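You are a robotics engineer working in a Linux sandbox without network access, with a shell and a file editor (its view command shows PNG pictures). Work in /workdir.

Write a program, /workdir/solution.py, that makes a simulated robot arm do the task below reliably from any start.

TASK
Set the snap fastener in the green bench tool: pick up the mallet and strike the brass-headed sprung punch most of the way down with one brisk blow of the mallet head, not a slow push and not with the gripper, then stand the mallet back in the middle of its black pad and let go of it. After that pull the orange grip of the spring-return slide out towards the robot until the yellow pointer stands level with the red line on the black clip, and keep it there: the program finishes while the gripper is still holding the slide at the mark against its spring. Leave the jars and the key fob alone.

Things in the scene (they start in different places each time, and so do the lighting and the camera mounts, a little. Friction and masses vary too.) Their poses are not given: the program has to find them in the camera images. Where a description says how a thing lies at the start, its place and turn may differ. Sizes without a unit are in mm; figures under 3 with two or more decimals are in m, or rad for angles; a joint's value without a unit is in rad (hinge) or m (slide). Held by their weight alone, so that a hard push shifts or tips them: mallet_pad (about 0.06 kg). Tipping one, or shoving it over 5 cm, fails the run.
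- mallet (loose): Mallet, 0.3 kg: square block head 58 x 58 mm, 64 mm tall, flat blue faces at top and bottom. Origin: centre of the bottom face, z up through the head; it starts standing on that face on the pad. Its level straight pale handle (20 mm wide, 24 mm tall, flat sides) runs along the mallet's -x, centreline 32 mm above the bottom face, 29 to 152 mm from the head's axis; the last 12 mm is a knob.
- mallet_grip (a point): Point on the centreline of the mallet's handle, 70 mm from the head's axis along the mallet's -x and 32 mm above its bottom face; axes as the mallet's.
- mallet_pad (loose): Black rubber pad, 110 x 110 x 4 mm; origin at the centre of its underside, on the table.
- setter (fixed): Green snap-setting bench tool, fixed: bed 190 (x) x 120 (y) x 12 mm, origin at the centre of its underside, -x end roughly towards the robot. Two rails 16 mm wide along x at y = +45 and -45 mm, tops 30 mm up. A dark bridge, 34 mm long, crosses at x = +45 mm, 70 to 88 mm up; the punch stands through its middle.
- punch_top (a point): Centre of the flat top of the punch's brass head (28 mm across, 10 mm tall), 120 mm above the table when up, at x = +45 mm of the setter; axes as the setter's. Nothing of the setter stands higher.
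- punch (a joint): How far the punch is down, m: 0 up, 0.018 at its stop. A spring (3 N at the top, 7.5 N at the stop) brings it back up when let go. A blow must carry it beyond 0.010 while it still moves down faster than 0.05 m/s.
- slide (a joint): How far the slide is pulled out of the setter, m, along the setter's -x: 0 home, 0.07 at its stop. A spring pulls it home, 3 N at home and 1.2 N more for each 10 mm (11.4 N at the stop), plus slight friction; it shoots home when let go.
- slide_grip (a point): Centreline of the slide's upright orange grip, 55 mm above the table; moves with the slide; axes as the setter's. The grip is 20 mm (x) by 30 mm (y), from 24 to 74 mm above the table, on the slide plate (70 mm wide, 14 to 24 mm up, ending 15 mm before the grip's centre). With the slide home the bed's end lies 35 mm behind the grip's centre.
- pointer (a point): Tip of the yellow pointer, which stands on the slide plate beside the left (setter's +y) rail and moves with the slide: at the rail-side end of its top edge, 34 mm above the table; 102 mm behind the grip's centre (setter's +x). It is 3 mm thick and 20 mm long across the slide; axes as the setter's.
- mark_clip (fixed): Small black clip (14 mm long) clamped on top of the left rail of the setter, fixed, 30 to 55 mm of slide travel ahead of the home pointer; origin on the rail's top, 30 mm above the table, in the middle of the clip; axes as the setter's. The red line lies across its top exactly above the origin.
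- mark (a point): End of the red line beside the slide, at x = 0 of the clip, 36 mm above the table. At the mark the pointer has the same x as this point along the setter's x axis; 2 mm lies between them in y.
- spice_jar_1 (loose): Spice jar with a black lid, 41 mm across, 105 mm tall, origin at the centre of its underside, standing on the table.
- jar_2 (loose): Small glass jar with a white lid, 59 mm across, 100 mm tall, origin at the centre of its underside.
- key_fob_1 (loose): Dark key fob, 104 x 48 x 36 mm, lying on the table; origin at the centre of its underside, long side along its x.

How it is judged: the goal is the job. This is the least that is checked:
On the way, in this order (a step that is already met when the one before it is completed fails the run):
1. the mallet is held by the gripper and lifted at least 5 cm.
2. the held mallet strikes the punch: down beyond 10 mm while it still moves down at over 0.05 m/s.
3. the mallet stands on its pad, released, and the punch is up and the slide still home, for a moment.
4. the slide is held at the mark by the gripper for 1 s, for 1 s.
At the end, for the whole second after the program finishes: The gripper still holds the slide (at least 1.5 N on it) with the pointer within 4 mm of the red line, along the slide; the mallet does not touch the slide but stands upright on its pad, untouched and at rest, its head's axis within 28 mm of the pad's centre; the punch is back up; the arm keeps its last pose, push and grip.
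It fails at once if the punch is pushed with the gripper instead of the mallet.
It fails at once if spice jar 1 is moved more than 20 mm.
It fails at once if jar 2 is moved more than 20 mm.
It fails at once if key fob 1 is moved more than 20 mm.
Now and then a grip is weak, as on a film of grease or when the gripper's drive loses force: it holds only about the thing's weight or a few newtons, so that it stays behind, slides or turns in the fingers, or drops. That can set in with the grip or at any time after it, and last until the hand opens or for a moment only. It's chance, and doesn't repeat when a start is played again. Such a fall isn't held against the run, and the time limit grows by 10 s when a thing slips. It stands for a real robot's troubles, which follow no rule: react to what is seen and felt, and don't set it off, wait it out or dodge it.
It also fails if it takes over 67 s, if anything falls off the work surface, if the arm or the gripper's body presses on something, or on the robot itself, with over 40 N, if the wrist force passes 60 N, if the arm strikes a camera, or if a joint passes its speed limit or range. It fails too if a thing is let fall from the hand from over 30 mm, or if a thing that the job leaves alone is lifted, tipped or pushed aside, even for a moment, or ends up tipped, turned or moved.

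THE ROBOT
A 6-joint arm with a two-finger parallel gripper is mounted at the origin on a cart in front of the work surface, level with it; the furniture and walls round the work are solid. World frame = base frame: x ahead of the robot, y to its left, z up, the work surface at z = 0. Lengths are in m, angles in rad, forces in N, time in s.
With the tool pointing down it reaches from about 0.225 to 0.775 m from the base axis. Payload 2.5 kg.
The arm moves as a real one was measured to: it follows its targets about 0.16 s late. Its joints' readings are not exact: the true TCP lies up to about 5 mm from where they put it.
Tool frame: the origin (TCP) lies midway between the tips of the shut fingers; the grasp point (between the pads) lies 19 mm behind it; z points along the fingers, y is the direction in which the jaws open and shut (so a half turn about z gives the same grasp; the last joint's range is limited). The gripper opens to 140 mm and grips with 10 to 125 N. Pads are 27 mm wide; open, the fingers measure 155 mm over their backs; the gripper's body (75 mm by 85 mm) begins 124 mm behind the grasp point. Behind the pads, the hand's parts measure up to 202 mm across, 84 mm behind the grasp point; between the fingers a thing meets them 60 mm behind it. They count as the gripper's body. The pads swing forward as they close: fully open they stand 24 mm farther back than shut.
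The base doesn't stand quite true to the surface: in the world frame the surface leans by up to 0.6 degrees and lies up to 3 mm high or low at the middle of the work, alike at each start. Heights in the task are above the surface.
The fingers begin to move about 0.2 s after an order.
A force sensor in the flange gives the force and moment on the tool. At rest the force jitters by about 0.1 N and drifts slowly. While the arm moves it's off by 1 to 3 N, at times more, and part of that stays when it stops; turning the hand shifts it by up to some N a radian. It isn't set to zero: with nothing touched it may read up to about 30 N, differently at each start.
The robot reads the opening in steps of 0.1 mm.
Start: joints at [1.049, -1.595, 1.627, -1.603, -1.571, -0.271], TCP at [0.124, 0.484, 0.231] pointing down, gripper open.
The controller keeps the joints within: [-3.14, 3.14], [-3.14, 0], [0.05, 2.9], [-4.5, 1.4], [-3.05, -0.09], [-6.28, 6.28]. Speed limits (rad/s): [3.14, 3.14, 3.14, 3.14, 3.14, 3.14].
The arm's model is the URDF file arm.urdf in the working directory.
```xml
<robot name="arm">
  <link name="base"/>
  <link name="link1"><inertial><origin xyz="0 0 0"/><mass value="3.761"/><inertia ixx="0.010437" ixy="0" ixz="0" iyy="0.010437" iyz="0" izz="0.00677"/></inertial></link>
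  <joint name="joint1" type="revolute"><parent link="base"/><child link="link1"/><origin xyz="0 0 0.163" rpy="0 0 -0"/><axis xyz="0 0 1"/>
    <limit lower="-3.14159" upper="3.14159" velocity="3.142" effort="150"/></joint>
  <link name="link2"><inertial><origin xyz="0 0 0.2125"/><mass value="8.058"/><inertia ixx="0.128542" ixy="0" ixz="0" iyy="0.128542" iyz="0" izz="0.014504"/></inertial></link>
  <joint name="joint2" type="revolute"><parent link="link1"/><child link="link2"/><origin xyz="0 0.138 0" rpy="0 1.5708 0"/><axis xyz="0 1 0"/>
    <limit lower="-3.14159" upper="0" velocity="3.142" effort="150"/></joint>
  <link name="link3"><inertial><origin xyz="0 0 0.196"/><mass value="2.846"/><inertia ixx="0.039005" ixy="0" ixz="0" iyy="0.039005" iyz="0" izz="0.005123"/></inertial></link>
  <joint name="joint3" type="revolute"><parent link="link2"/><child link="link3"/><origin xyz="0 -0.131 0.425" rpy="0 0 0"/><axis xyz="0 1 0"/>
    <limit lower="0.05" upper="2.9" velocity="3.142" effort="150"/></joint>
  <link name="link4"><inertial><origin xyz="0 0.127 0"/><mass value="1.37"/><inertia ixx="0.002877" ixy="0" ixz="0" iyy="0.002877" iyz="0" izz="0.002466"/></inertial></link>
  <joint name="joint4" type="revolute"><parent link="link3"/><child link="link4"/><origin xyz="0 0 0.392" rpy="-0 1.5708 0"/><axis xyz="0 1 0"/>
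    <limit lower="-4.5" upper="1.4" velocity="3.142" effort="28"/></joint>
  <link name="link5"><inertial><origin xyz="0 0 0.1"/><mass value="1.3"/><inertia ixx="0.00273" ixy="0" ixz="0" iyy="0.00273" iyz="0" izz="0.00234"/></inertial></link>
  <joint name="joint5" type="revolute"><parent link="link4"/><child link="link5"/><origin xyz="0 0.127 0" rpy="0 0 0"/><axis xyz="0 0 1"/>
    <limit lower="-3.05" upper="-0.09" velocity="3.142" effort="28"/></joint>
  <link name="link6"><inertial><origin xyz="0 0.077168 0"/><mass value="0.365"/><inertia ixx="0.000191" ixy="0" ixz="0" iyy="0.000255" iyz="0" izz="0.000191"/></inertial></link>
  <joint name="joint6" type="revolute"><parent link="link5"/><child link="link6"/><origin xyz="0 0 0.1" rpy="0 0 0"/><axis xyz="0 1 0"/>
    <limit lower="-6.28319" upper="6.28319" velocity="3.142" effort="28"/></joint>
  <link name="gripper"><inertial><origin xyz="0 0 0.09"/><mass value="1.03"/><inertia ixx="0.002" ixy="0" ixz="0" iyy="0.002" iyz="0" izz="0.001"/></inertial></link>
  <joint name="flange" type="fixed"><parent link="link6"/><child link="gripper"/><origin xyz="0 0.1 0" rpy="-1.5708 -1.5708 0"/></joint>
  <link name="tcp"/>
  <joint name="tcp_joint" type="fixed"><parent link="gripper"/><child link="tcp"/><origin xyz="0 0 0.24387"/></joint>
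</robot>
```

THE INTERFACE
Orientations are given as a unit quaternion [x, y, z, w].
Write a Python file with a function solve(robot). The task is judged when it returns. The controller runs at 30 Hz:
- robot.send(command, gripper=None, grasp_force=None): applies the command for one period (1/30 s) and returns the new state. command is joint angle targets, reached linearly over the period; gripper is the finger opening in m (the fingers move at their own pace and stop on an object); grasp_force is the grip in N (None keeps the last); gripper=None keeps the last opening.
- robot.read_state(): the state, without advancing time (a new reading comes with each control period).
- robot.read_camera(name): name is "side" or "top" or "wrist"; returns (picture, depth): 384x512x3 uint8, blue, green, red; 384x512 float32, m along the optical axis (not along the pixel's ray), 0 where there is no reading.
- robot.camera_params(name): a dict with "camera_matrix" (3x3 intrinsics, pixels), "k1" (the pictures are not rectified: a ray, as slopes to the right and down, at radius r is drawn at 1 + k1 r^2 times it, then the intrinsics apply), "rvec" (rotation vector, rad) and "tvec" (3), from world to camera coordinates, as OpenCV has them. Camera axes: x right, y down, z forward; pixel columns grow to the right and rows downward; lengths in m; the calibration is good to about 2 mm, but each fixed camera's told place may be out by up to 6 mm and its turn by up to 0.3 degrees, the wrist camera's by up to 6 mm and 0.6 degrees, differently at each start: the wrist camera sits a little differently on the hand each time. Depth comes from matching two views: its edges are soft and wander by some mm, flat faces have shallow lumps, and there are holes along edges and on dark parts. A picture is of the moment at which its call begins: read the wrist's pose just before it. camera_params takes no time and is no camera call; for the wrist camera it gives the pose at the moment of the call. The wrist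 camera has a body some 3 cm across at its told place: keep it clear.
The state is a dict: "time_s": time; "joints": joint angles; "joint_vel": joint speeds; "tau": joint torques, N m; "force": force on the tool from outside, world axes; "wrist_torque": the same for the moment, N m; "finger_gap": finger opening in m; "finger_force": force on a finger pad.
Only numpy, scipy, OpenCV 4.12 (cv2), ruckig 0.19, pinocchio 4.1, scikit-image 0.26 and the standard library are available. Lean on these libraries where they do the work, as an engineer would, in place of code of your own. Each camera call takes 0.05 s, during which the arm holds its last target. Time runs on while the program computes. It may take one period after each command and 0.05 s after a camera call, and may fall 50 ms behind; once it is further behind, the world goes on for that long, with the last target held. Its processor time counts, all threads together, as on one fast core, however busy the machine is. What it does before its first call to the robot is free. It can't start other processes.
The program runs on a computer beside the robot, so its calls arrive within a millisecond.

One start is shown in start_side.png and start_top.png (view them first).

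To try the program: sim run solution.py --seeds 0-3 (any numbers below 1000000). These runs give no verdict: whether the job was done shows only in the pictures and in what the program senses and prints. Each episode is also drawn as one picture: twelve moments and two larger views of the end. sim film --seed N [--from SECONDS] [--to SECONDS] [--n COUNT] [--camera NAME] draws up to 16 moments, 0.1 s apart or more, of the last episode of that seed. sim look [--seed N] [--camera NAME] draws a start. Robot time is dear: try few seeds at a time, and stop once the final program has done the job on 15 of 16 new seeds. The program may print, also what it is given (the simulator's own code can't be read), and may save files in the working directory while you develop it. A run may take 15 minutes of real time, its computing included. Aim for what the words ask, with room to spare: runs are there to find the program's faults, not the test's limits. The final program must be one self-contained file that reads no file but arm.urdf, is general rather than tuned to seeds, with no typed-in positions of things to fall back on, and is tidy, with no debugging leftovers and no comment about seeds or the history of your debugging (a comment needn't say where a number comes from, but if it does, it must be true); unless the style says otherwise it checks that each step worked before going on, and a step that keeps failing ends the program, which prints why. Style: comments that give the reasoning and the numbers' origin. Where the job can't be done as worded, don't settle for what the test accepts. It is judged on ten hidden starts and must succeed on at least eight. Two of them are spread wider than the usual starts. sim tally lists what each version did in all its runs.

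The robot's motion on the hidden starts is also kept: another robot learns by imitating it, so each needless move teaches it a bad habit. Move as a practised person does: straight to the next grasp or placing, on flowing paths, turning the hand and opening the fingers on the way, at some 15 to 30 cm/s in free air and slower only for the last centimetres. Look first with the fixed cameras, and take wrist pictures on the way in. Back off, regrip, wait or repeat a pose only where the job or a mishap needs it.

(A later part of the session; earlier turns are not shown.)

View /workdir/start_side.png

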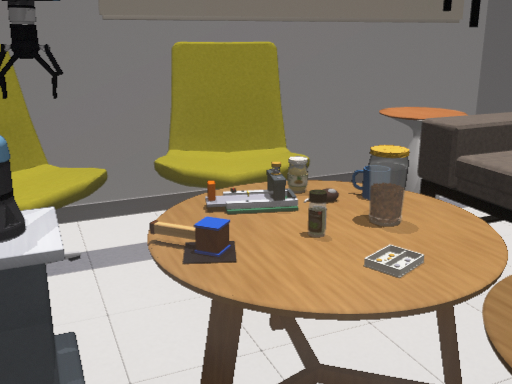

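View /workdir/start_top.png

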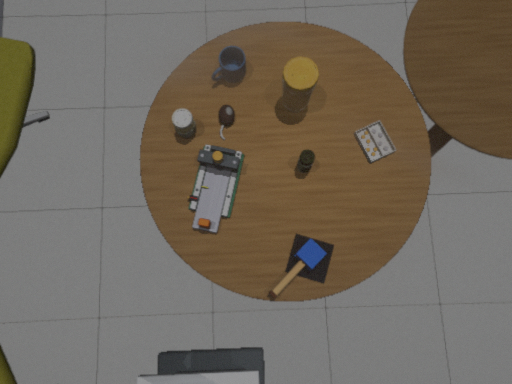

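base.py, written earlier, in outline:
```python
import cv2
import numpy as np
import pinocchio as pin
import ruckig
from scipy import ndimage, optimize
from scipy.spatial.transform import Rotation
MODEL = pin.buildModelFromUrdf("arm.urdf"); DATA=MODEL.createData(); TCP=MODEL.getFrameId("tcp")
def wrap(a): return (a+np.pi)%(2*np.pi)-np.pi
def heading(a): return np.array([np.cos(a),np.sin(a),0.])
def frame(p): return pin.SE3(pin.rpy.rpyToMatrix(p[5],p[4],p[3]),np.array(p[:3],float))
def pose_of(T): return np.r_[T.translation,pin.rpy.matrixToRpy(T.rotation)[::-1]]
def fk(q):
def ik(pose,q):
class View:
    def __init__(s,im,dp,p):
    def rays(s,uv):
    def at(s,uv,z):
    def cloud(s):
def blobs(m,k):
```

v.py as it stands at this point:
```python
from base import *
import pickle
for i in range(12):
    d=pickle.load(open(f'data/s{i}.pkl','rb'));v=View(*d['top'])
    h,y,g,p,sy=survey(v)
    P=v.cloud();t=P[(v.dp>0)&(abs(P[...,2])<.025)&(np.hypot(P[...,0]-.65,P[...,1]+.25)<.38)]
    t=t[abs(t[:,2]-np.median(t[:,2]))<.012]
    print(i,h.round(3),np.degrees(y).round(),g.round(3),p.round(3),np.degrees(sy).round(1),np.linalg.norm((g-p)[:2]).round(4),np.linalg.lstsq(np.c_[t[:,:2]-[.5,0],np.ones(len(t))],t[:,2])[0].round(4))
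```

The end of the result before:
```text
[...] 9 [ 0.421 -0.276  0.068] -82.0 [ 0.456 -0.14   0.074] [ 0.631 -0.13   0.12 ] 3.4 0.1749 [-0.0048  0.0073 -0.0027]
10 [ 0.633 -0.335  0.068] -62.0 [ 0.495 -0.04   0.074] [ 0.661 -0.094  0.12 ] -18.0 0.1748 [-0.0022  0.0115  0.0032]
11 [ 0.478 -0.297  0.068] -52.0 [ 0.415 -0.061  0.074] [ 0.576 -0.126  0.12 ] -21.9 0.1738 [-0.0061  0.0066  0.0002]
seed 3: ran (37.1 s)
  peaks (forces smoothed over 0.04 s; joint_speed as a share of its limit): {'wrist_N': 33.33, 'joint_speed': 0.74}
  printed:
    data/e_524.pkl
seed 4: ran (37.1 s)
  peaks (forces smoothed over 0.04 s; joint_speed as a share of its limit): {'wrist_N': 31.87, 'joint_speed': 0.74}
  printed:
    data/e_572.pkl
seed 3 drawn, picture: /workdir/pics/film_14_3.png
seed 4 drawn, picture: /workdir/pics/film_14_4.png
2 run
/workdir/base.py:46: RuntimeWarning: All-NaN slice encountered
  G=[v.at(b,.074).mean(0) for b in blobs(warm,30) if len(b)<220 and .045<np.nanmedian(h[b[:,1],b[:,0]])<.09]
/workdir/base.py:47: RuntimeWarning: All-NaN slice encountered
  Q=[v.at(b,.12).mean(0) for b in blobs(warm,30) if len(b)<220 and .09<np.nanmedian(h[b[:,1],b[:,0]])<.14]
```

```bash
cd /workdir; cat > v.py <<'E'
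from base import *
import pickle
np.set_printoptions(suppress=True,linewidth=200,precision=2)
for f in ('524','572'):
    log,pics=pickle.load(open(f'data/e_{f}.pkl','rb'))
    ims=[cv2.putText(p[1].copy(),p[0],(5,20),0,.7,(0,255,0),2) for p in pics[2:]]
    while len(ims)%4: ims.append(ims[0]*0)
    cv2.imwrite(f'pics/{f}.png',np.vstack([np.hstack(ims[i:i+4]) for i in range(0,len(ims),4)]))
    f0=[l for l in log if l[0]=='down'][-1][3]
    for i,(t,c,m,s) in enumerate(log):
        if t in('hit','back') or (t in('close','probe') and i%4==0) or (f=='524' and t in('lift','carry','place','open') and i%5==0):
            print(t,'%.2f %.1f %.1f'%(s['time_s'],c[2]*1e3,m[2]*1e3),s['force']-f0['force'],s['wrist_torque']-f0['wrist_torque'],'%.1f %.1f'%(s['finger_gap']*1e3,s['finger_force']))
E
python3 v.py
```

View /workdir/pics/572.png

View /workdir/pics/film_14_3.png

```text
close 5.45 17.0 17.0 [ 0.21  0.32 -0.03] [0.   0.01 0.01] 70.0 0.0
close 5.58 17.0 17.0 [ 0.19  0.26 -0.34] [0.01 0.01 0.01] 56.0 0.0
close 5.72 17.0 17.0 [-0.1   0.7   1.45] [ 0.57 -0.14 -0.01] 22.6 1.6
close 5.85 17.0 17.3 [-1.57  3.08  5.49] [0.86 0.53 0.05] 16.6 97.5
close 5.98 17.0 17.3 [-1.71  3.05  5.92] [0.86 0.53 0.06] 16.6 97.5
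close 6.12 17.0 17.3 [-1.83  2.74  5.7 ] [0.85 0.53 0.04] 16.6 97.5
close 6.25 17.0 17.3 [-1.85  2.53  5.75] [0.84 0.52 0.05] 16.6 97.5
lift 6.43 17.3 17.3 [-1.59  2.81  5.62] [0.84 0.52 0.04] 16.6 97.5
lift 6.60 25.8 18.3 [ 0.11  0.32 -2.84] [0.09 0.14 0.  ] 16.6 97.5
lift 6.77 51.2 29.4 [ 0.65  1.11 -4.11] [0.08 0.12 0.01] 16.6 97.5
lift 6.93 90.0 56.4 [ 0.55  0.01 -4.3 ] [ 0.07  0.12 -0.  ] 16.6 97.5
lift 7.10 131.4 94.8 [ 1.1   0.7  -3.76] [0.06 0.11 0.01] 16.6 97.6
lift 7.27 163.1 134.2 [ 0.05  0.13 -3.36] [0.07 0.11 0.01] 16.6 97.6
lift 7.43 178.1 163.3 [ 0.41  0.27 -2.99] [ 0.06  0.11 -0.01] 16.6 97.6
lift 7.60 180.0 176.7 [-0.05 -0.18 -2.37] [ 0.07  0.11 -0.01] 16.6 97.6
lift 7.77 180.0 179.4 [ 0.17  0.1  -3.21] [0.08 0.12 0.01] 16.6 97.6
carry 7.98 180.0 179.7 [-0.05  0.09 -3.44] [0.08 0.12 0.01] 16.6 97.6
carry 8.15 180.0 179.7 [-0.06 -0.37 -3.3 ] [0.03 0.15 0.01] 16.6 97.6
carry 8.32 180.0 179.7 [-0.65 -1.49 -2.63] [-0.06  0.19 -0.  ] 16.6 97.6
carry 8.48 180.0 179.7 [-0.3  -1.35 -2.59] [-0.08  0.2  -0.  ] 16.6 97.6
carry 8.65 180.0 179.7 [-0.21 -0.22 -2.  ] [-0.06  0.18 -0.01] 16.6 97.6
carry 8.82 180.0 179.7 [-0.55 -0.68 -3.36] [-0.02  0.15 -0.01] 16.6 97.6
carry 9.03 180.0 179.8 [ 0.33 -0.1  -3.46] [-0.12  0.22 -0.01] 16.6 97.6
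carry 9.25 180.0 179.8 [-1.05 -0.71 -2.41] [-0.05  0.17  0.  ] 16.6 97.6
carry 9.47 180.0 179.7 [-0.06 -0.44 -2.08] [0.14 0.06 0.01] 16.6 97.6
carry 9.63 180.0 179.8 [-0.54  0.45 -2.42] [0.16 0.05 0.01] 16.6 97.6
carry 9.80 180.0 179.8 [-0.14  0.68 -2.51] [0.2  0.03 0.01] 16.6 97.6
carry 9.97 180.0 179.7 [ 0.12 -0.44 -3.18] [ 0.13  0.06 -0.  ] 16.6 97.6
carry 10.13 180.0 179.7 [-0.46 -0.27 -2.54] [0.07 0.1  0.01] 16.6 97.6
hit 10.37 179.7 179.7 [-0.41 -0.18 -3.07] [0.06 0.1  0.  ] 16.6 97.6
hit 10.40 177.8 179.7 [-0.27 -0.33 -2.83] [0.07 0.11 0.01] 16.6 97.6
hit 10.43 173.7 179.6 [-0.59 -0.14 -2.5 ] [0.06 0.11 0.01] 16.6 97.6
hit 10.47 167.2 179.0 [-0.55 -0.16 -1.7 ] [0.06 0.1  0.01] 16.6 97.6
hit 10.50 158.9 177.6 [-0.83 -0.09 -0.01] [0.06 0.09 0.  ] 16.6 97.6
hit 10.53 149.5 175.0 [-0.06  0.14  0.2 ] [0.06 0.08 0.01] 16.6 97.6
hit 10.57 140.1 170.8 [-0.07  0.56 -0.32] [0.05 0.09 0.01] 16.6 97.6
hit 10.60 131.8 165.2 [-0.02 -0.4  -0.68] [0.06 0.08 0.02] 16.6 97.6
hit 10.63 125.3 158.3 [-0.64 -0.23 -2.32] [0.06 0.09 0.  ] 16.6 97.6
hit 10.67 121.2 150.8 [-0.31 -0.12 -3.08] [0.06 0.08 0.  ] 16.6 97.6
hit 10.70 119.3 143.4 [ 0.55 -0.03 -3.72] [0.06 0.09 0.  ] 16.6 97.6
hit 10.73 119.0 136.6 [ 1.09  0.34 -5.23] [0.06 0.11 0.  ] 16.6 97.6
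back 10.77 119.3 131.1 [-0.35  0.67 -1.49] [ 0.14 -0.07  0.03] 16.6 97.8
back 10.80 121.2 127.2 [-0.94  1.14  0.29] [ 0.15 -0.01  0.02] 16.6 97.9
back 10.83 125.3 124.6 [-1.15  1.47  0.93] [ 0.15 -0.    0.03] 16.6 98.0
back 10.87 131.8 123.4 [-0.31  0.76  0.7 ] [ 0.15 -0.14  0.03] 16.6 98.0
back 10.90 140.1 123.5 [ 0.49  0.18 -0.19] [ 0.06 -0.43  0.05] 16.6 98.0
back 10.93 149.5 125.4 [ 1.15  0.12 -0.67] [-0.02 -0.54  0.04] 16.6 97.9
back 10.97 158.9 129.1 [ 0.91 -0.   -2.25] [-0.08 -0.41  0.04] 16.6 97.9
back 11.00 167.2 134.3 [ 1.53 -0.46 -3.43] [-0.09 -0.19  0.01] 16.6 97.8
back 11.03 173.7 140.8 [-0.67  0.08 -4.68] [ 0.08  0.13 -0.  ] 16.6 97.6
back 11.07 177.8 147.9 [ 0.17  0.74 -4.34] [ 0.08  0.11 -0.  ] 16.6 97.6
back 11.10 179.7 155.2 [ 0.3   0.28 -2.71] [0.06 0.09 0.  ] 16.6 97.6
back 11.13 180.0 161.8 [ 0.48  0.31 -2.42] [0.06 0.07 0.  ] 16.6 97.6
back 11.17 180.0 167.4 [-0.13  0.35 -1.85] [0.06 0.07 0.  ] 16.6 97.6
back 11.20 180.0 171.6 [ 0.31  1.02 -1.23] [0.07 0.07 0.01] 16.6 97.6
back 11.23 180.0 174.4 [-0.39  0.02 -1.29] [ 0.07  0.1  -0.  ] 16.6 97.6
back 11.27 180.0 176.3 [-0.43  0.09 -2.91] [0.06 0.11 0.01] 16.6 97.6
back 11.30 180.0 177.5 [-0.18 -0.15 -3.43] [ 0.08  0.11 -0.01] 16.6 97.6
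back 11.33 180.0 178.3 [-0.06  0.15 -3.21] [0.08 0.12 0.01] 16.6 97.6
back 11.37 180.0 178.8 [ 0.09  0.41 -2.96] [0.06 0.12 0.  ] 16.6 97.6
back 11.40 180.0 179.1 [ 0.14  0.24 -3.53] [0.07 0.12 0.  ] 16.6 97.6
back 11.43 180.0 179.3 [ 0.03  0.18 -3.41] [0.07 0.11 0.  ] 16.6 97.6
back 11.47 180.0 179.4 [-0.25  0.3  -3.55] [0.07 0.12 0.02] 16.6 97.6
back 11.50 180.0 179.5 [-0.14  0.29 -3.67] [0.08 0.11 0.01] 16.6 97.6
back 11.53 180.0 179.6 [-0.26  0.23 -3.54] [0.08 0.11 0.01] 16.6 97.6
back 11.57 180.0 179.6 [-0.3   0.21 -3.54] [0.08 0.09 0.  ] 16.6 97.6
back 11.60 180.0 179.6 [-0.12 -0.18 -3.72] [ 0.08  0.12 -0.01] 16.6 97.6
back 11.63 180.0 179.7 [-0.15  0.16 -3.43] [0.07 0.1  0.01] 16.6 97.6
probe 12.73 145.0 144.7 [-0.12 -0.02 -2.5 ] [0.06 0.1  0.01] 16.6 97.6
probe 12.87 144.9 144.7 [-0.09 -0.1  -2.42] [0.05 0.1  0.  ] 16.6 97.6
probe 13.00 144.8 144.6 [ 0.09  0.08 -2.58] [ 0.06  0.11 -0.  ] 16.6 97.6
probe 13.13 144.5 144.5 [ 0.01 -0.03 -2.32] [0.07 0.1  0.02] 16.6 97.6
probe 13.27 144.0 144.1 [-0.1   0.05 -2.74] [0.07 0.1  0.01] 16.6 97.6
probe 13.40 143.3 143.7 [-0.    0.01 -2.35] [0.07 0.09 0.02] 16.6 97.6
probe 13.53 142.4 143.0 [-0.05  0.08 -2.82] [0.07 0.1  0.01] 16.6 97.6
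probe 13.67 141.3 142.2 [ 0.13  0.27 -2.53] [0.07 0.1  0.01] 16.6 97.6
probe 13.80 140.0 141.1 [-0.37 -0.07 -2.26] [0.07 0.09 0.  ] 16.6 97.6
probe 13.93 138.5 139.8 [-0.17  0.14 -2.42] [ 0.07  0.1  -0.  ] 16.6 97.6
probe 14.07 136.8 138.3 [-0.54  0.4  -2.28] [0.08 0.1  0.01] 16.6 97.6
probe 14.20 135.0 136.7 [-0.13  0.41 -2.86] [0.07 0.09 0.  ] 16.6 97.6
probe 14.33 133.1 135.1 [-0.65  0.64  0.43] [0.04 0.15 0.01] 16.6 97.6
probe 14.47 131.1 133.3 [-0.63  0.41  0.72] [0.03 0.15 0.  ] 16.6 97.7
probe 14.60 129.0 131.4 [-1.17  0.26  1.01] [0.05 0.14 0.01] 16.6 97.7
probe 14.73 127.0 129.4 [-1.16  0.8   1.81] [0.05 0.14 0.  ] 16.6 97.8
probe 14.87 124.9 127.4 [-1.25  0.12  2.05] [ 0.06  0.13 -0.01] 16.6 97.9
probe 15.00 123.0 125.4 [-1.13  0.55  2.37] [ 0.06  0.13 -0.  ] 16.6 97.9
probe 15.13 121.1 123.5 [-1.02  0.7   3.09] [ 0.07  0.12 -0.01] 16.6 98.0
probe 15.27 119.3 121.7 [-1.18  0.36  3.67] [0.09 0.15 0.01] 16.6 98.0
probe 15.40 117.8 119.9 [-1.09  0.82  3.78] [ 0.09  0.18 -0.  ] 16.6 98.1
probe 15.53 116.3 118.4 [-1.07  0.45  4.15] [0.13 0.27 0.  ] 16.6 98.1
probe 15.67 115.1 117.2 [-1.93  1.35  9.8 ] [ 0.12  0.47 -0.02] 16.6 98.7
probe 15.80 114.1 116.7 [-3.71  1.72 15.71] [ 0.15  0.75 -0.03] 16.6 99.5
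probe 15.93 113.3 116.3 [-5.34  2.19 21.22] [ 0.17  1.   -0.06] 16.6 100.1
probe 16.07 112.8 116.0 [-7.5   3.04 25.34] [ 0.29  1.52 -0.1 ] 16.6 100.6
probe 16.20 112.4 115.7 [-7.91  3.07 27.72] [ 0.21  1.45 -0.09] 16.6 100.9
probe 16.33 112.1 115.6 [-8.73  3.37 30.9 ] [ 0.31  1.83 -0.12] 16.6 101.2
probe 16.47 112.0 115.5 [-7.9   3.32 31.11] [ 0.22  1.43 -0.11] 16.6 101.2
probe 16.60 112.0 115.5 [-8.71  3.55 31.68] [ 0.25  1.62 -0.11] 16.6 101.3
probe 16.73 112.0 115.4 [-8.67  3.39 31.78] [ 0.26  1.64 -0.12] 16.6 101.3
probe 16.87 112.0 115.4 [-8.62  3.39 31.93] [ 0.27  1.66 -0.11] 16.6 101.3
place 19.62 180.0 179.7 [ 0.08 -0.02 -2.81] [ 0.    0.15 -0.  ] 16.6 97.6
place 19.78 176.8 179.3 [ 0.55 -0.03 -2.47] [0.06 0.1  0.02] 16.6 97.6
place 19.95 164.0 174.5 [-0.58  0.2  -1.83] [0.06 0.1  0.  ] 16.6 97.6
place 20.12 140.0 160.2 [-0.21 -0.68 -2.71] [0.07 0.11 0.01] 16.6 97.6
place 20.28 108.2 135.4 [-0.18  0.04 -2.79] [0.07 0.1  0.01] 16.6 97.6
place 20.45 74.5 103.8 [-0.27 -0.66 -2.25] [0.07 0.11 0.01] 16.6 97.6
place 20.62 45.2 71.0 [ 0.24  0.26 -2.8 ] [0.07 0.1  0.01] 16.6 97.6
place 20.78 25.5 43.3 [-0.48 -0.54 -3.18] [0.07 0.1  0.01] 16.6 97.6
place 20.95 17.0 25.2 [ 0.72  0.14 -2.46] [0.07 0.11 0.01] 16.6 97.6
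place 21.12 16.0 17.4 [-3.2   3.1   6.43] [0.89 1.01 0.03] 16.6 98.5
place 21.28 16.0 17.1 [-13.06  10.94  24.44] [3.45 3.84 0.04] 16.6 100.5
open 21.45 16.0 17.1 [-13.6   11.48  25.63] [3.61 4.02 0.05] 16.6 100.6
open 21.62 16.0 17.1 [-13.7   11.38  25.44] [3.64 4.05 0.05] 16.6 100.6
open 21.78 16.0 16.1 [0.04 0.23 0.1 ] [0.01 0.01 0.01] 55.6 0.0
open 21.95 16.0 16.0 [0.09 0.18 0.22] [-0.    0.01  0.  ] 70.0 0.0
open 22.12 16.0 16.0 [0.21 0.1  0.24] [-0.    0.02  0.01] 70.0 0.0
close 5.45 17.0 17.0 [-0.09  0.23 -0.51] [-0.01 -0.01  0.  ] 70.0 0.0
close 5.58 17.0 17.0 [0.25 0.31 0.06] [-0.01 -0.01 -0.01] 56.0 0.0
close 5.72 17.0 17.0 [ 0.13 -0.01 -0.17] [ 0.   -0.01 -0.01] 22.6 0.0
close 5.85 17.0 17.3 [-0.57  0.87  3.  ] [ 0.08  0.13 -0.04] 16.6 97.3
close 5.98 17.0 17.3 [-0.4   0.83  3.01] [ 0.09  0.14 -0.05] 16.6 97.3
close 6.12 17.0 17.3 [-0.61  0.79  2.78] [ 0.09  0.12 -0.05] 16.6 97.3
close 6.25 17.0 17.3 [-0.55  0.52  2.77] [ 0.1   0.14 -0.04] 16.6 97.3
hit 10.37 179.7 179.7 [-0.1  -0.35 -3.52] [0.13 0.07 0.02] 16.6 97.3
hit 10.40 177.8 179.7 [-0.11  0.03 -3.33] [0.13 0.07 0.01] 16.6 97.3
hit 10.43 173.7 179.5 [-0.54 -0.28 -3.03] [0.13 0.08 0.01] 16.6 97.3
hit 10.47 167.2 179.0 [-0.29 -0.5  -2.17] [0.11 0.08 0.01] 16.6 97.3
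hit 10.50 158.9 177.5 [-0.74 -0.58 -1.68] [0.12 0.05 0.01] 16.6 97.3
hit 10.53 149.5 175.0 [-0.41 -0.41 -1.2 ] [0.12 0.07 0.  ] 16.6 97.3
hit 10.57 140.1 170.8 [ 0.38 -0.25 -0.98] [ 0.11  0.07 -0.  ] 16.6 97.3
hit 10.60 131.8 165.1 [-0.07 -0.71 -2.  ] [ 0.12  0.06 -0.  ] 16.6 97.3
hit 10.63 125.3 158.2 [-0.99 -0.84 -2.68] [0.12 0.05 0.02] 16.6 97.3
hit 10.67 121.2 150.7 [-0.43 -0.51 -2.56] [ 0.13  0.06 -0.  ] 16.6 97.3
hit 10.70 119.3 143.3 [ 0.43 -0.64 -4.39] [0.15 0.07 0.01] 16.6 97.3
hit 10.73 119.0 136.5 [-0.06 -1.47 -5.6 ] [ 0.13  0.08 -0.01] 16.6 97.2
back 10.77 119.3 131.2 [ 0.18 -0.53 -1.89] [ 0.12 -0.09  0.02] 16.6 97.6
back 10.80 121.2 127.2 [ 0.3  -0.05 -0.51] [ 0.17 -0.1   0.02] 16.6 97.7
back 10.83 125.3 124.6 [ 0.31  0.51 -0.07] [ 0.2  -0.09  0.04] 16.6 97.8
back 10.87 131.8 123.4 [-0.14  0.93  0.6 ] [ 0.18 -0.22  0.04] 16.6 97.8
back 10.90 140.1 123.6 [ 0.41  0.49 -0.63] [ 0.05 -0.47  0.06] 16.6 97.8
back 10.93 149.5 125.5 [ 1.16  0.48 -1.93] [-0.04 -0.42  0.05] 16.6 97.7
back 10.97 158.9 129.1 [ 1.4  -0.12 -2.18] [-0.1  -0.33  0.02] 16.6 97.7
back 11.00 167.2 134.3 [ 0.85  0.58 -3.47] [-0.1  -0.14  0.01] 16.6 97.6
back 11.03 173.7 140.8 [ 0.24  0.52 -4.4 ] [0.17 0.12 0.  ] 16.6 97.4
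back 11.07 177.8 147.9 [-0.14  1.32 -3.08] [0.14 0.06 0.  ] 16.6 97.4
back 11.10 179.7 155.2 [-0.36  0.85 -3.21] [ 0.13  0.05 -0.01] 16.6 97.4
back 11.13 180.0 161.8 [ 0.14  0.48 -1.28] [0.11 0.02 0.  ] 16.6 97.4
back 11.17 180.0 167.4 [-0.02 -0.48 -1.22] [0.12 0.03 0.01] 16.6 97.4
back 11.20 180.0 171.5 [-0.02 -0.2  -2.23] [0.11 0.05 0.  ] 16.6 97.4
back 11.23 180.0 174.4 [-0.23  0.01 -2.12] [ 0.13  0.06 -0.  ] 16.6 97.4
back 11.27 180.0 176.2 [ 0.11  0.11 -2.63] [0.13 0.06 0.  ] 16.6 97.4
back 11.30 180.0 177.5 [-0.34 -0.   -3.34] [0.12 0.07 0.  ] 16.6 97.4
back 11.33 180.0 178.2 [-0.23 -0.14 -3.77] [ 0.13  0.07 -0.  ] 16.6 97.4
back 11.37 180.0 178.8 [-0.54  0.22 -3.53] [0.13 0.06 0.01] 16.6 97.4
back 11.40 180.0 179.1 [-0.1   0.34 -3.77] [0.15 0.07 0.  ] 16.6 97.4
back 11.43 180.0 179.3 [-0.16  0.11 -3.82] [ 0.15  0.07 -0.  ] 16.6 97.4
back 11.47 180.0 179.5 [-0.13 -0.04 -3.51] [ 0.13  0.07 -0.01] 16.6 97.4
back 11.50 180.0 179.5 [ 0.24  0.08 -3.86] [ 0.13  0.07 -0.  ] 16.6 97.4
back 11.53 180.0 179.6 [-0.19  0.33 -4.03] [0.15 0.06 0.01] 16.6 97.4
back 11.57 180.0 179.6 [-0.1  -0.07 -3.84] [0.14 0.06 0.  ] 16.6 97.4
back 11.60 180.0 179.6 [-0.06  0.04 -3.88] [ 0.14  0.06 -0.  ] 16.6 97.4
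back 11.63 180.0 179.7 [-0.22  0.09 -3.95] [ 0.14  0.07 -0.  ] 16.6 97.4
probe 12.73 145.0 144.7 [ 0.17  0.06 -3.  ] [0.14 0.07 0.  ] 16.6 97.4
probe 12.87 144.9 144.7 [ 0.19 -0.04 -2.8 ] [ 0.13  0.07 -0.  ] 16.6 97.4
probe 13.00 144.8 144.6 [ 0.02  0.16 -2.69] [ 0.15  0.07 -0.01] 16.6 97.4
probe 13.13 144.5 144.5 [-0.08 -0.09 -2.93] [0.16 0.06 0.  ] 16.6 97.4
probe 13.27 144.0 144.2 [-0.21  0.21 -2.47] [0.16 0.07 0.  ] 16.6 97.4
probe 13.40 143.3 143.7 [-0.03  0.14 -2.71] [ 0.15  0.07 -0.01] 16.6 97.4
probe 13.53 142.4 143.0 [-0.12  0.22 -3.11] [ 0.14  0.07 -0.  ] 16.6 97.4
probe 13.67 141.3 142.2 [-0.05  0.34 -2.55] [0.15 0.07 0.  ] 16.6 97.4
probe 13.80 140.0 141.1 [ 0.09  0.13 -2.89] [ 0.14  0.07 -0.  ] 16.6 97.4
probe 13.93 138.5 139.8 [ 0.03  0.31 -2.86] [ 0.13  0.06 -0.01] 16.6 97.4
probe 14.07 136.8 138.3 [ 0.46  0.1  -2.97] [0.14 0.07 0.  ] 16.6 97.4
probe 14.20 135.0 136.7 [-0.15 -0.45 -2.75] [0.14 0.08 0.01] 16.6 97.4
probe 14.33 133.1 135.1 [-0.76  0.18 -0.73] [ 0.06  0.11 -0.02] 16.6 97.5
probe 14.47 131.1 133.3 [-0.55 -0.06  0.5 ] [ 0.07  0.11 -0.03] 16.6 97.5
probe 14.60 129.0 131.3 [-0.73  0.13  0.73] [ 0.1   0.14 -0.  ] 16.6 97.6
probe 14.73 127.0 129.3 [-0.62  0.66  0.97] [ 0.09  0.16 -0.01] 16.6 97.6
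probe 14.87 124.9 127.3 [-0.43  0.47  1.65] [ 0.1   0.17 -0.03] 16.6 97.7
probe 15.00 123.0 125.3 [-0.81  0.27  1.97] [ 0.11  0.19 -0.02] 16.6 97.8
probe 15.13 121.1 123.4 [-0.51  0.62  2.13] [ 0.11  0.19 -0.01] 16.6 97.8
probe 15.27 119.3 121.6 [-1.01  0.58  2.94] [ 0.11  0.19 -0.03] 16.6 97.9
probe 15.40 117.8 119.8 [-0.93  0.34  3.4 ] [ 0.13  0.23 -0.01] 16.6 98.0
probe 15.53 116.3 118.3 [-1.19  0.6   3.51] [ 0.14  0.22 -0.02] 16.6 98.0
probe 15.67 115.1 117.1 [-1.67  1.45  9.12] [ 0.1   0.36 -0.03] 16.6 98.6
probe 15.80 114.1 116.5 [-3.2   2.34 15.51] [ 0.03  0.53 -0.08] 16.6 99.3
probe 15.93 113.3 116.0 [-3.97  2.8  20.66] [ 0.01  0.69 -0.1 ] 16.6 99.8
probe 16.07 112.8 115.6 [-6.48  4.16 25.33] [ 0.17  1.2  -0.17] 16.6 100.4
probe 16.20 112.4 115.4 [-7.32  4.37 28.48] [ 0.19  1.41 -0.18] 16.6 100.7
probe 16.33 112.1 115.2 [-6.47  3.93 29.85] [ 0.03  1.13 -0.15] 16.6 100.9
probe 16.47 112.0 115.0 [-5.88  4.12 29.85] [ 0.13  0.88 -0.09] 16.6 100.9
probe 16.60 112.0 115.0 [-6.23  4.48 30.52] [ 0.16  1.03 -0.11] 16.6 100.9
probe 16.73 112.0 114.9 [-6.52  4.57 30.71] [ 0.17  1.06 -0.12] 16.6 101.0
probe 16.87 112.0 114.9 [-6.29  4.46 30.8 ] [ 0.16  1.07 -0.11] 16.6 101.0
```

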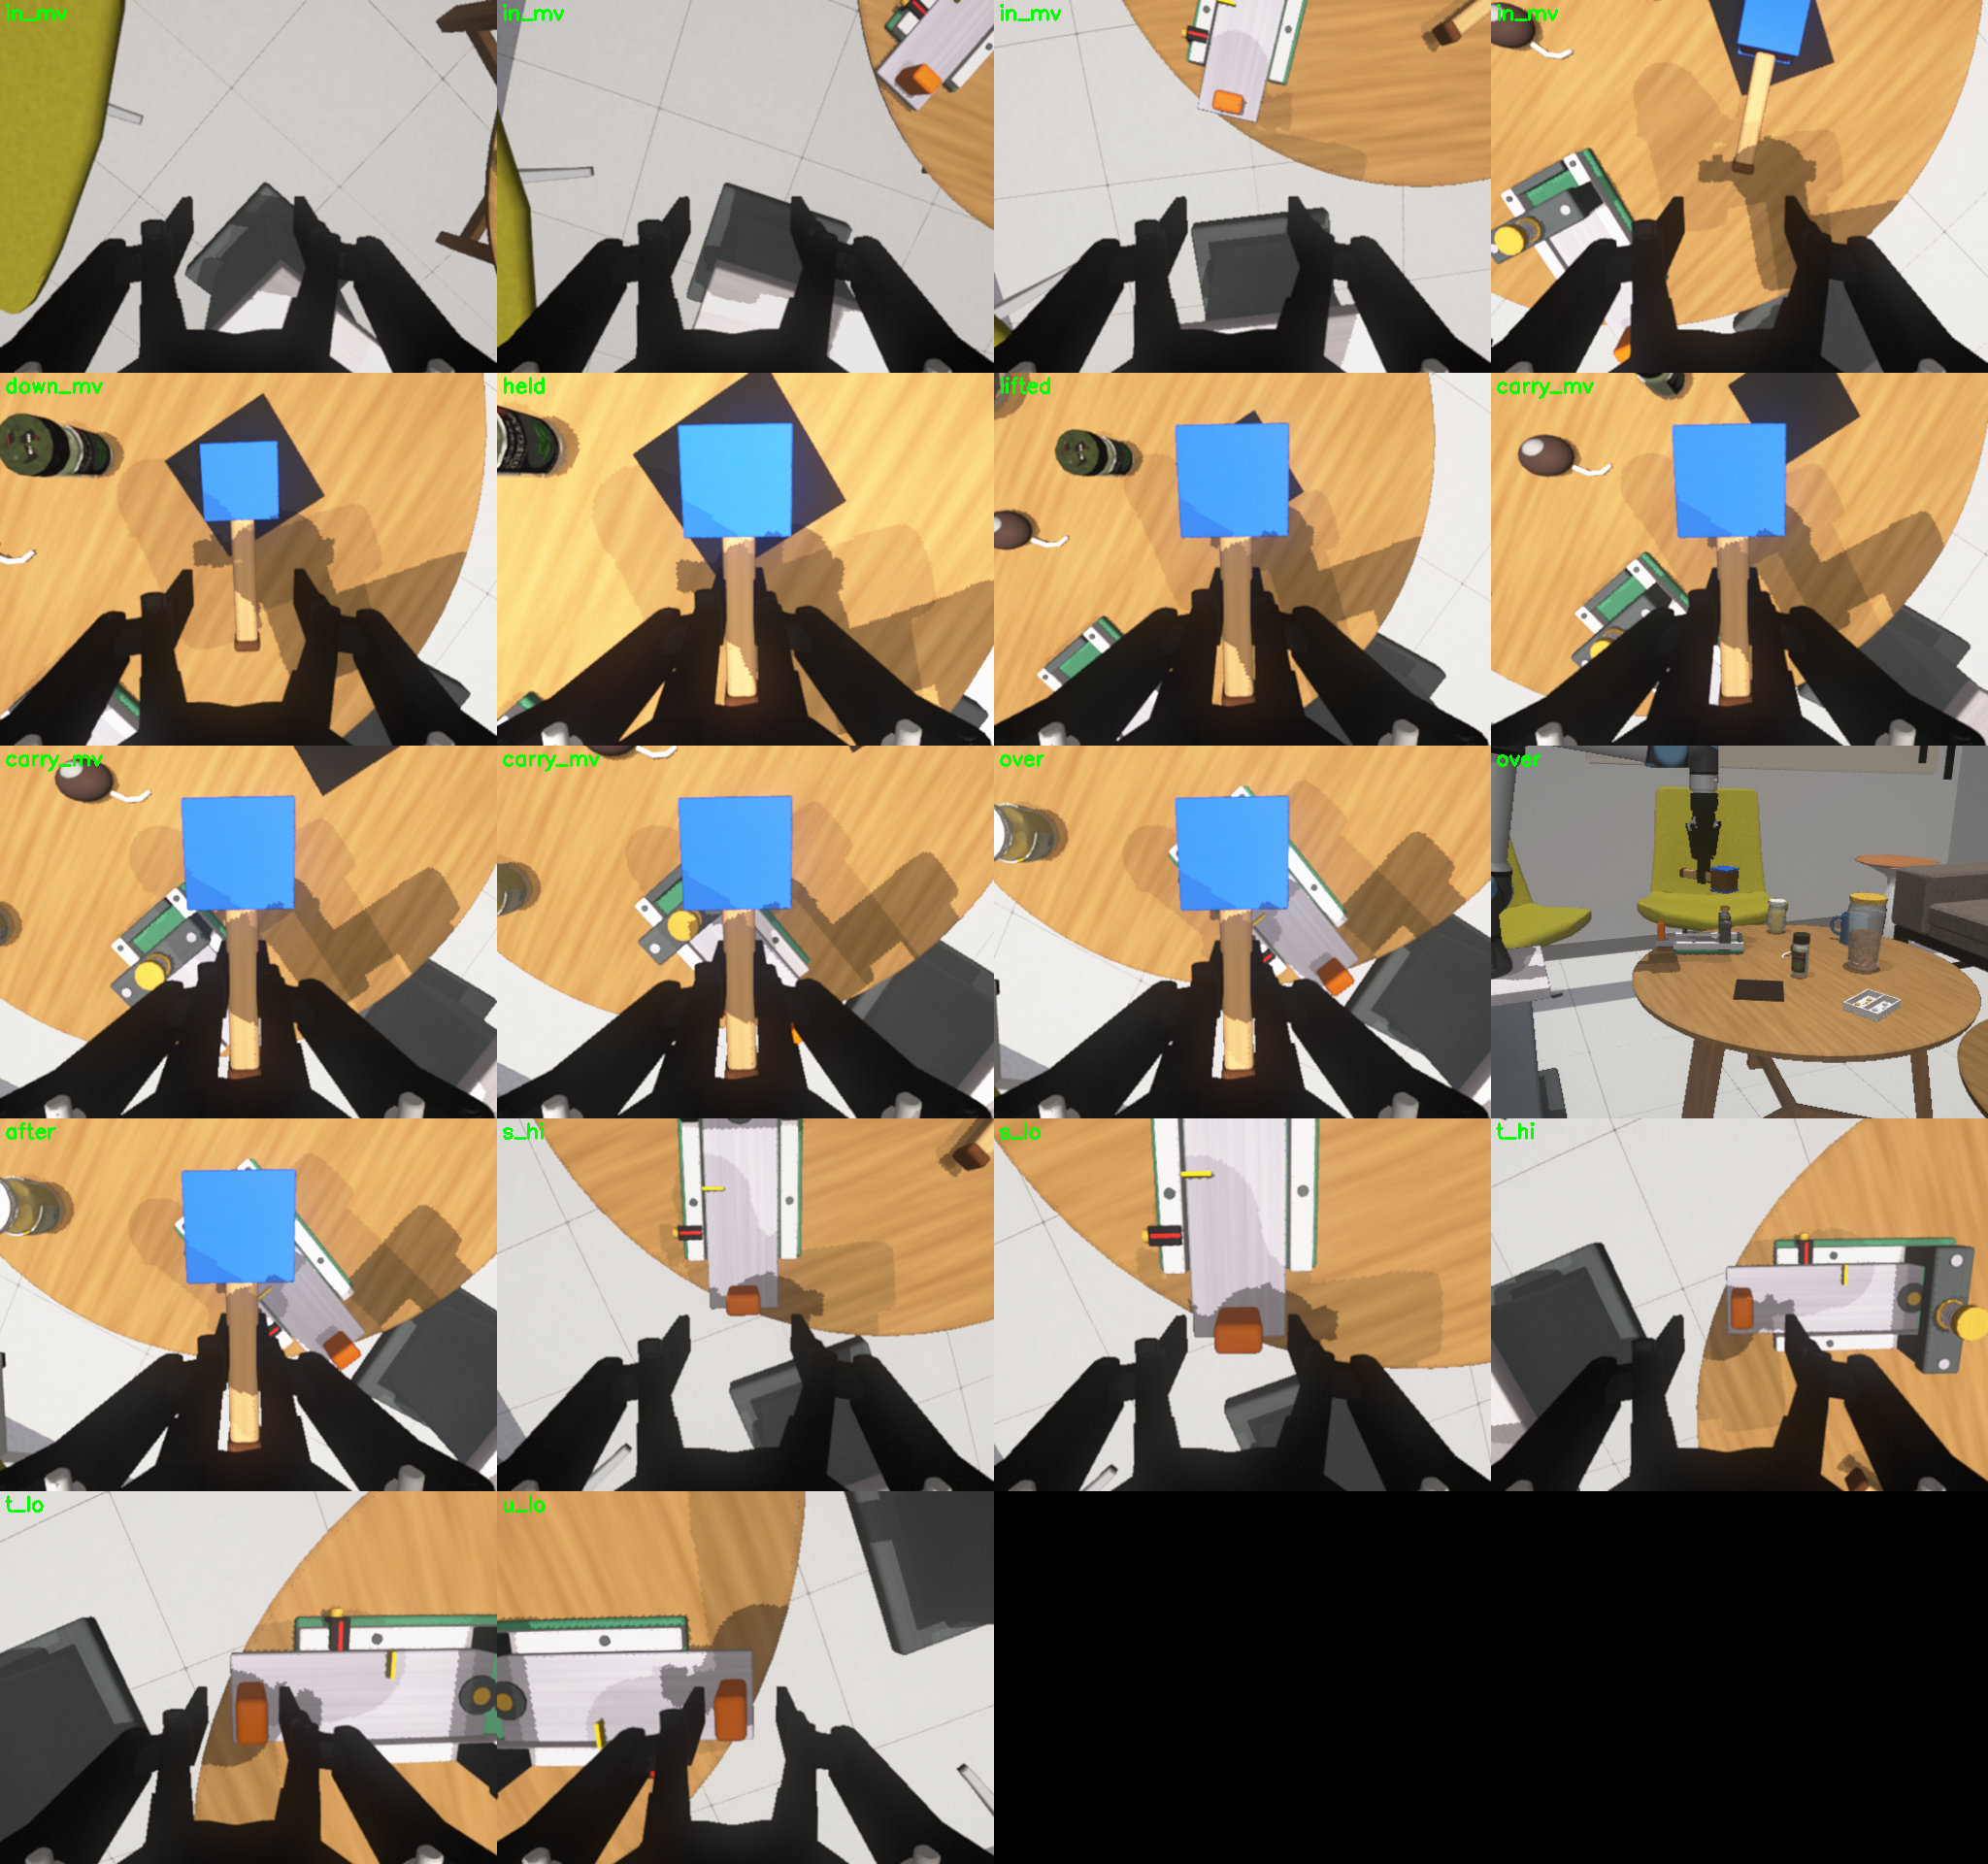

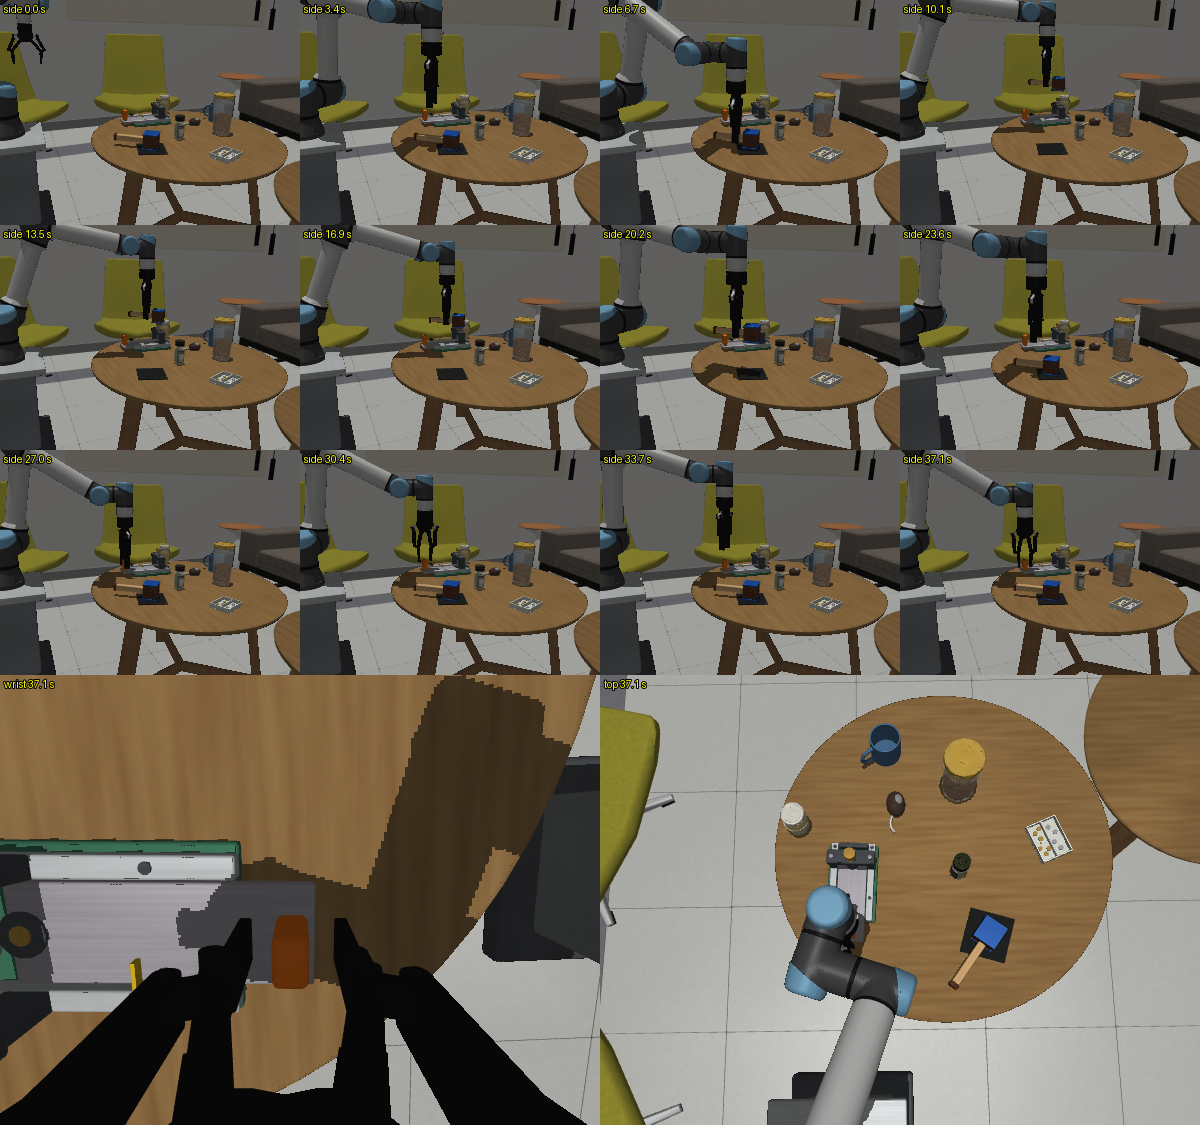

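```bash
cd /workdir; cat > v.py <<'E'
from base import *
import pickle
np.set_printoptions(suppress=True,linewidth=200,precision=2)
def proj(v,P):
    c=(P-v.eye)@v.R.T;n=c[...,:2]/c[...,2:];n=n*(1+v.k1*(n**2).sum(-1,keepdims=True));return n*v.K[0,0]+v.K[:2,2]
for f in ('524','572'):
    log,pics=pickle.load(open(f'data/e_{f}.pkl','rb'))
    for tag,im,dp,p,st in pics[4:]:
        v=View(im,dp,p);P=v.cloud();t=P[::6,::6][dp[::6,::6]>0]
        if v.eye[1]<-1: continue
        A=np.c_[t[:,:2]-v.eye[:2],np.ones(len(t))];c=np.zeros(3)
        for tol in(.015,.006,.003,.002):
            k=abs(A@c-t[:,2])<tol;c=np.linalg.lstsq(A[k],t[k,2])[0]
        H,S,V=cv2.split(cv2.cvtColor(im,cv2.COLOR_BGR2HSV));m=((H>90)&(H<125)&(S>100)&(V>60)).astype(np.uint8)
        s=''
        e=(cv2.erode(m,np.ones((13,13)))>0)&(dp>0)
        if e.sum()>500:
            T=fk(st['joints']);Q=(P[e]-T.translation)@T.rotation;cc=np.linalg.lstsq(np.c_[Q[:,:2]-Q[:,:2].mean(0),np.ones(len(Q))],Q[:,2])[0]
            ct=max(cv2.findContours(m,0,1)[0],key=len)[:,0];r=cv2.minAreaRect(v.at(ct,P[e][:,2].mean())[:,:2].astype(np.float32)*1000)
            s=(Q.mean(0)*1e3,cc[:2]*57,round(P[e][:,2].mean()*1e3,1),np.array(r[1]))
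        print(tag,v.eye*1e3,c*1e3,k.sum(),'%.2f'%(np.std((A@c-t[:,2])[k])*1e3),*s)
d=pickle.load(open('data/s0.pkl','rb'));v=View(*d['wrist']);T=fk(d['state']['joints'])
print(proj(v,np.array([[x,y,.024] for y in(.07,-.07,.0775) for x in(.0135,-.0135)])@T.rotation.T+T.translation))
E
python3 v.py
```

```text
in_mv [411.27  -0.27 412.35] [-9.68  6.31  6.74] 1486 0.79
in_mv [ 503.84 -281.69  391.27] [-9.04  8.5   4.49] 2406 0.79 [123.23 -68.24 -95.87] [-0.75  0.47] 71.4 [59.35 59.12]
down_mv [ 529.8  -372.65  322.44] [-8.18  9.04  3.57] 2945 0.75 [ 60.78   0.08 -26.97] [-0.76  0.1 ] 71.5 [58.78 58.41]
held [ 529.58 -372.28  241.28] [-8.01  8.91  3.49] 3068 0.68 [61.78 -0.42 54.12] [-0.66  0.07] 71.5 [58.32 58.01]
lifted [ 529.53 -372.37  403.57] [-7.85  8.47  4.  ] 2225 0.80 [61.95 -0.45 53.87] [-0.84  0.06] 233.5 [57.74 57.34]
carry_mv [ 592.79 -260.06  403.57] [-6.79  8.21  4.72] 2235 0.82 [61.84 -0.39 53.87] [-0.85  0.05] 233.5 [57.31 56.97]
carry_mv [ 630.06 -192.73  403.7 ] [-5.72  7.53  5.3 ] 2321 0.82 [61.86 -0.35 53.89] [-0.82  0.1 ] 233.6 [57.51 56.96]
carry_mv [ 664.08 -131.15  403.71] [-4.6   7.19  5.79] 2525 0.81 [61.91 -0.26 53.93] [-0.84  0.04] 233.6 [57.44 57.43]
over [707.59 -51.64 403.58] [-3.9   7.58  6.57] 2389 0.80 [61.92 -0.41 53.82] [-0.81  0.08] 233.5 [57.62 57.52]
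after [707.64 -51.6  402.51] [-4.26  7.68  6.55] 2398 0.79 [61.91 -0.39 53.88] [-0.82  0.04] 232.4 [57.61 57.57]
s_hi [599.45 -42.81 353.94] [-7.63  6.46  6.21] 2374 0.76
s_lo [599.46 -42.73 264.06] [-7.53  6.55  5.99] 2742 0.69
t_hi [533.51  38.43 353.94] [-8.15 -1.62  6.65] 1985 0.76
t_lo [533.43  38.43 264.07] [-8.05 -1.58  6.38] 2033 0.71
u_lo [ 518.3  -108.76  264.07] [0.03 6.04 6.18] 2682 0.69
in_mv [450.89   4.25 412.36] [-8.11  4.38 -0.72] 1191 0.82
in_mv [ 547.03 -268.69  391.22] [-8.19  6.22 -2.85] 2701 0.80 [ 149.18  -35.61 -102.98] [-0.51 -0.25] 64.3 [59.86 50.4 ]
down_mv [ 573.17 -353.59  322.45] [-8.06  7.06 -3.59] 3064 0.74 [ 72.56   2.19 -34.28] [-0.46 -0.27] 64.2 [59.08 59.41]
held [ 572.93 -353.38  241.28] [-7.41  6.66 -3.55] 3137 0.67 [72.95  0.35 46.91] [0.7  0.36] 64.3 [58.66 65.1 ]
lifted [ 572.88 -353.35  403.48] [-7.27  6.54 -3.19] 2487 0.80 [73.23  0.55 46.66] [-0.6 -0.1] 226.2 [57.96 57.83]
carry_mv [ 588.29 -246.36  403.57] [-6.5   6.19 -2.45] 2554 0.81 [73.3   0.5  46.69] [-0.59 -0.02] 226.3 [57.74 57.81]
carry_mv [ 597.14 -182.53  403.61] [-5.41  5.99 -1.86] 2573 0.80 [73.16  0.65 46.68] [-0.66 -0.11] 226.4 [58.08 57.68]
carry_mv [ 605.15 -124.19  403.6 ] [-5.15  6.17 -1.39] 2522 0.80 [73.06  0.76 46.72] [-0.61 -0.  ] 226.3 [57.86 57.81]
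over [615.25 -49.11 403.58] [-4.44  6.51 -0.72] 2149 0.81 [73.19  0.67 46.72] [-0.55 -0.1 ] 226.3 [58.11 57.5 ]
after [615.29 -49.08 402.47] [-4.37  6.25 -0.79] 2133 0.79 [72.96  0.47 46.95] [-0.47 -0.18] 225.5 [58.09 57.83]
s_hi [520.17  -8.08 353.95] [-7.72  5.17 -0.8 ] 1569 0.79
s_lo [520.15  -7.99 264.07] [-7.03  4.73 -0.92] 1791 0.70
t_hi [483.06  89.78 353.94] [-6.14 -1.38 -0.48] 1274 0.77
t_lo [482.98  89.81 264.07] [-6.23 -1.28 -0.58] 1069 0.74
u_lo [422.34 -45.16 264.08] [-0.89  6.02 -0.6 ] 1347 0.71
[[133.69 211.19]
 [137.31 252.54]
 [364.28 211.15]
 [361.09 252.55]
 [121.53 211.16]
 [125.5  252.46]]
```

```bash
cd /workdir; cat > v.py <<'E'
from base import *
import pickle
np.set_printoptions(suppress=True,linewidth=200,precision=3)
log,pics=pickle.load(open(f'data/e_572.pkl','rb'))
for tag,im,dp,p,st in pics:
    if tag in('start','lifted','s_hi'):
        v=View(im,dp,p);T=fk(st['joints']);Q=(v.cloud()[(dp>0)&(im.max(2)<40)]-T.translation)@T.rotation
        print(tag,[(z,int(np.percentile(abs(Q[k,1]),98)*1e3)) for z in range(10,140,10) if (k:=abs(Q[:,2]-z/1e3)<.005).sum()>20])
for i in range(12):
    d=pickle.load(open(f'data/s{i}.pkl','rb'));v=View(*d['top'])
    h,y,g,p,sy=survey(v);P=v.cloud()[v.dp>0];P=P[P[:,2]>.09]
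    print(i,[np.linalg.norm((P-h+r*heading(y))[:,:2],axis=1).min().round(3) for r in(0,.065)])
E
python3 -W ignore v.py
```

```text
start [(20, 85), (30, 78), (40, 77), (50, 83), (60, 102), (70, 96), (80, 102), (90, 98), (100, 96), (110, 94), (120, 88), (130, 82)]
lifted [(10, 20), (20, 23), (30, 22), (40, 20), (50, 44), (60, 41), (70, 43), (80, 39), (90, 45), (100, 45), (110, 46), (120, 48), (130, 50)]
s_hi [(10, 53), (20, 47), (30, 51), (40, 58), (50, 66), (60, 65), (70, 65), (80, 63), (90, 65), (100, 63), (110, 62), (120, 63), (130, 62)]
0 [np.float64(0.118), np.float64(0.112)]
1 [np.float64(0.202), np.float64(0.248)]
2 [np.float64(0.114), np.float64(0.124)]
3 [np.float64(0.15), np.float64(0.194)]
4 [np.float64(0.129), np.float64(0.156)]
5 [np.float64(0.202), np.float64(0.162)]
6 [np.float64(0.137), np.float64(0.174)]
7 [np.float64(0.28), np.float64(0.25)]
8 [np.float64(0.237), np.float64(0.261)]
9 [np.float64(0.246), np.float64(0.225)]
10 [np.float64(0.095), np.float64(0.106)]
11 [np.float64(0.171), np.float64(0.16)]
```

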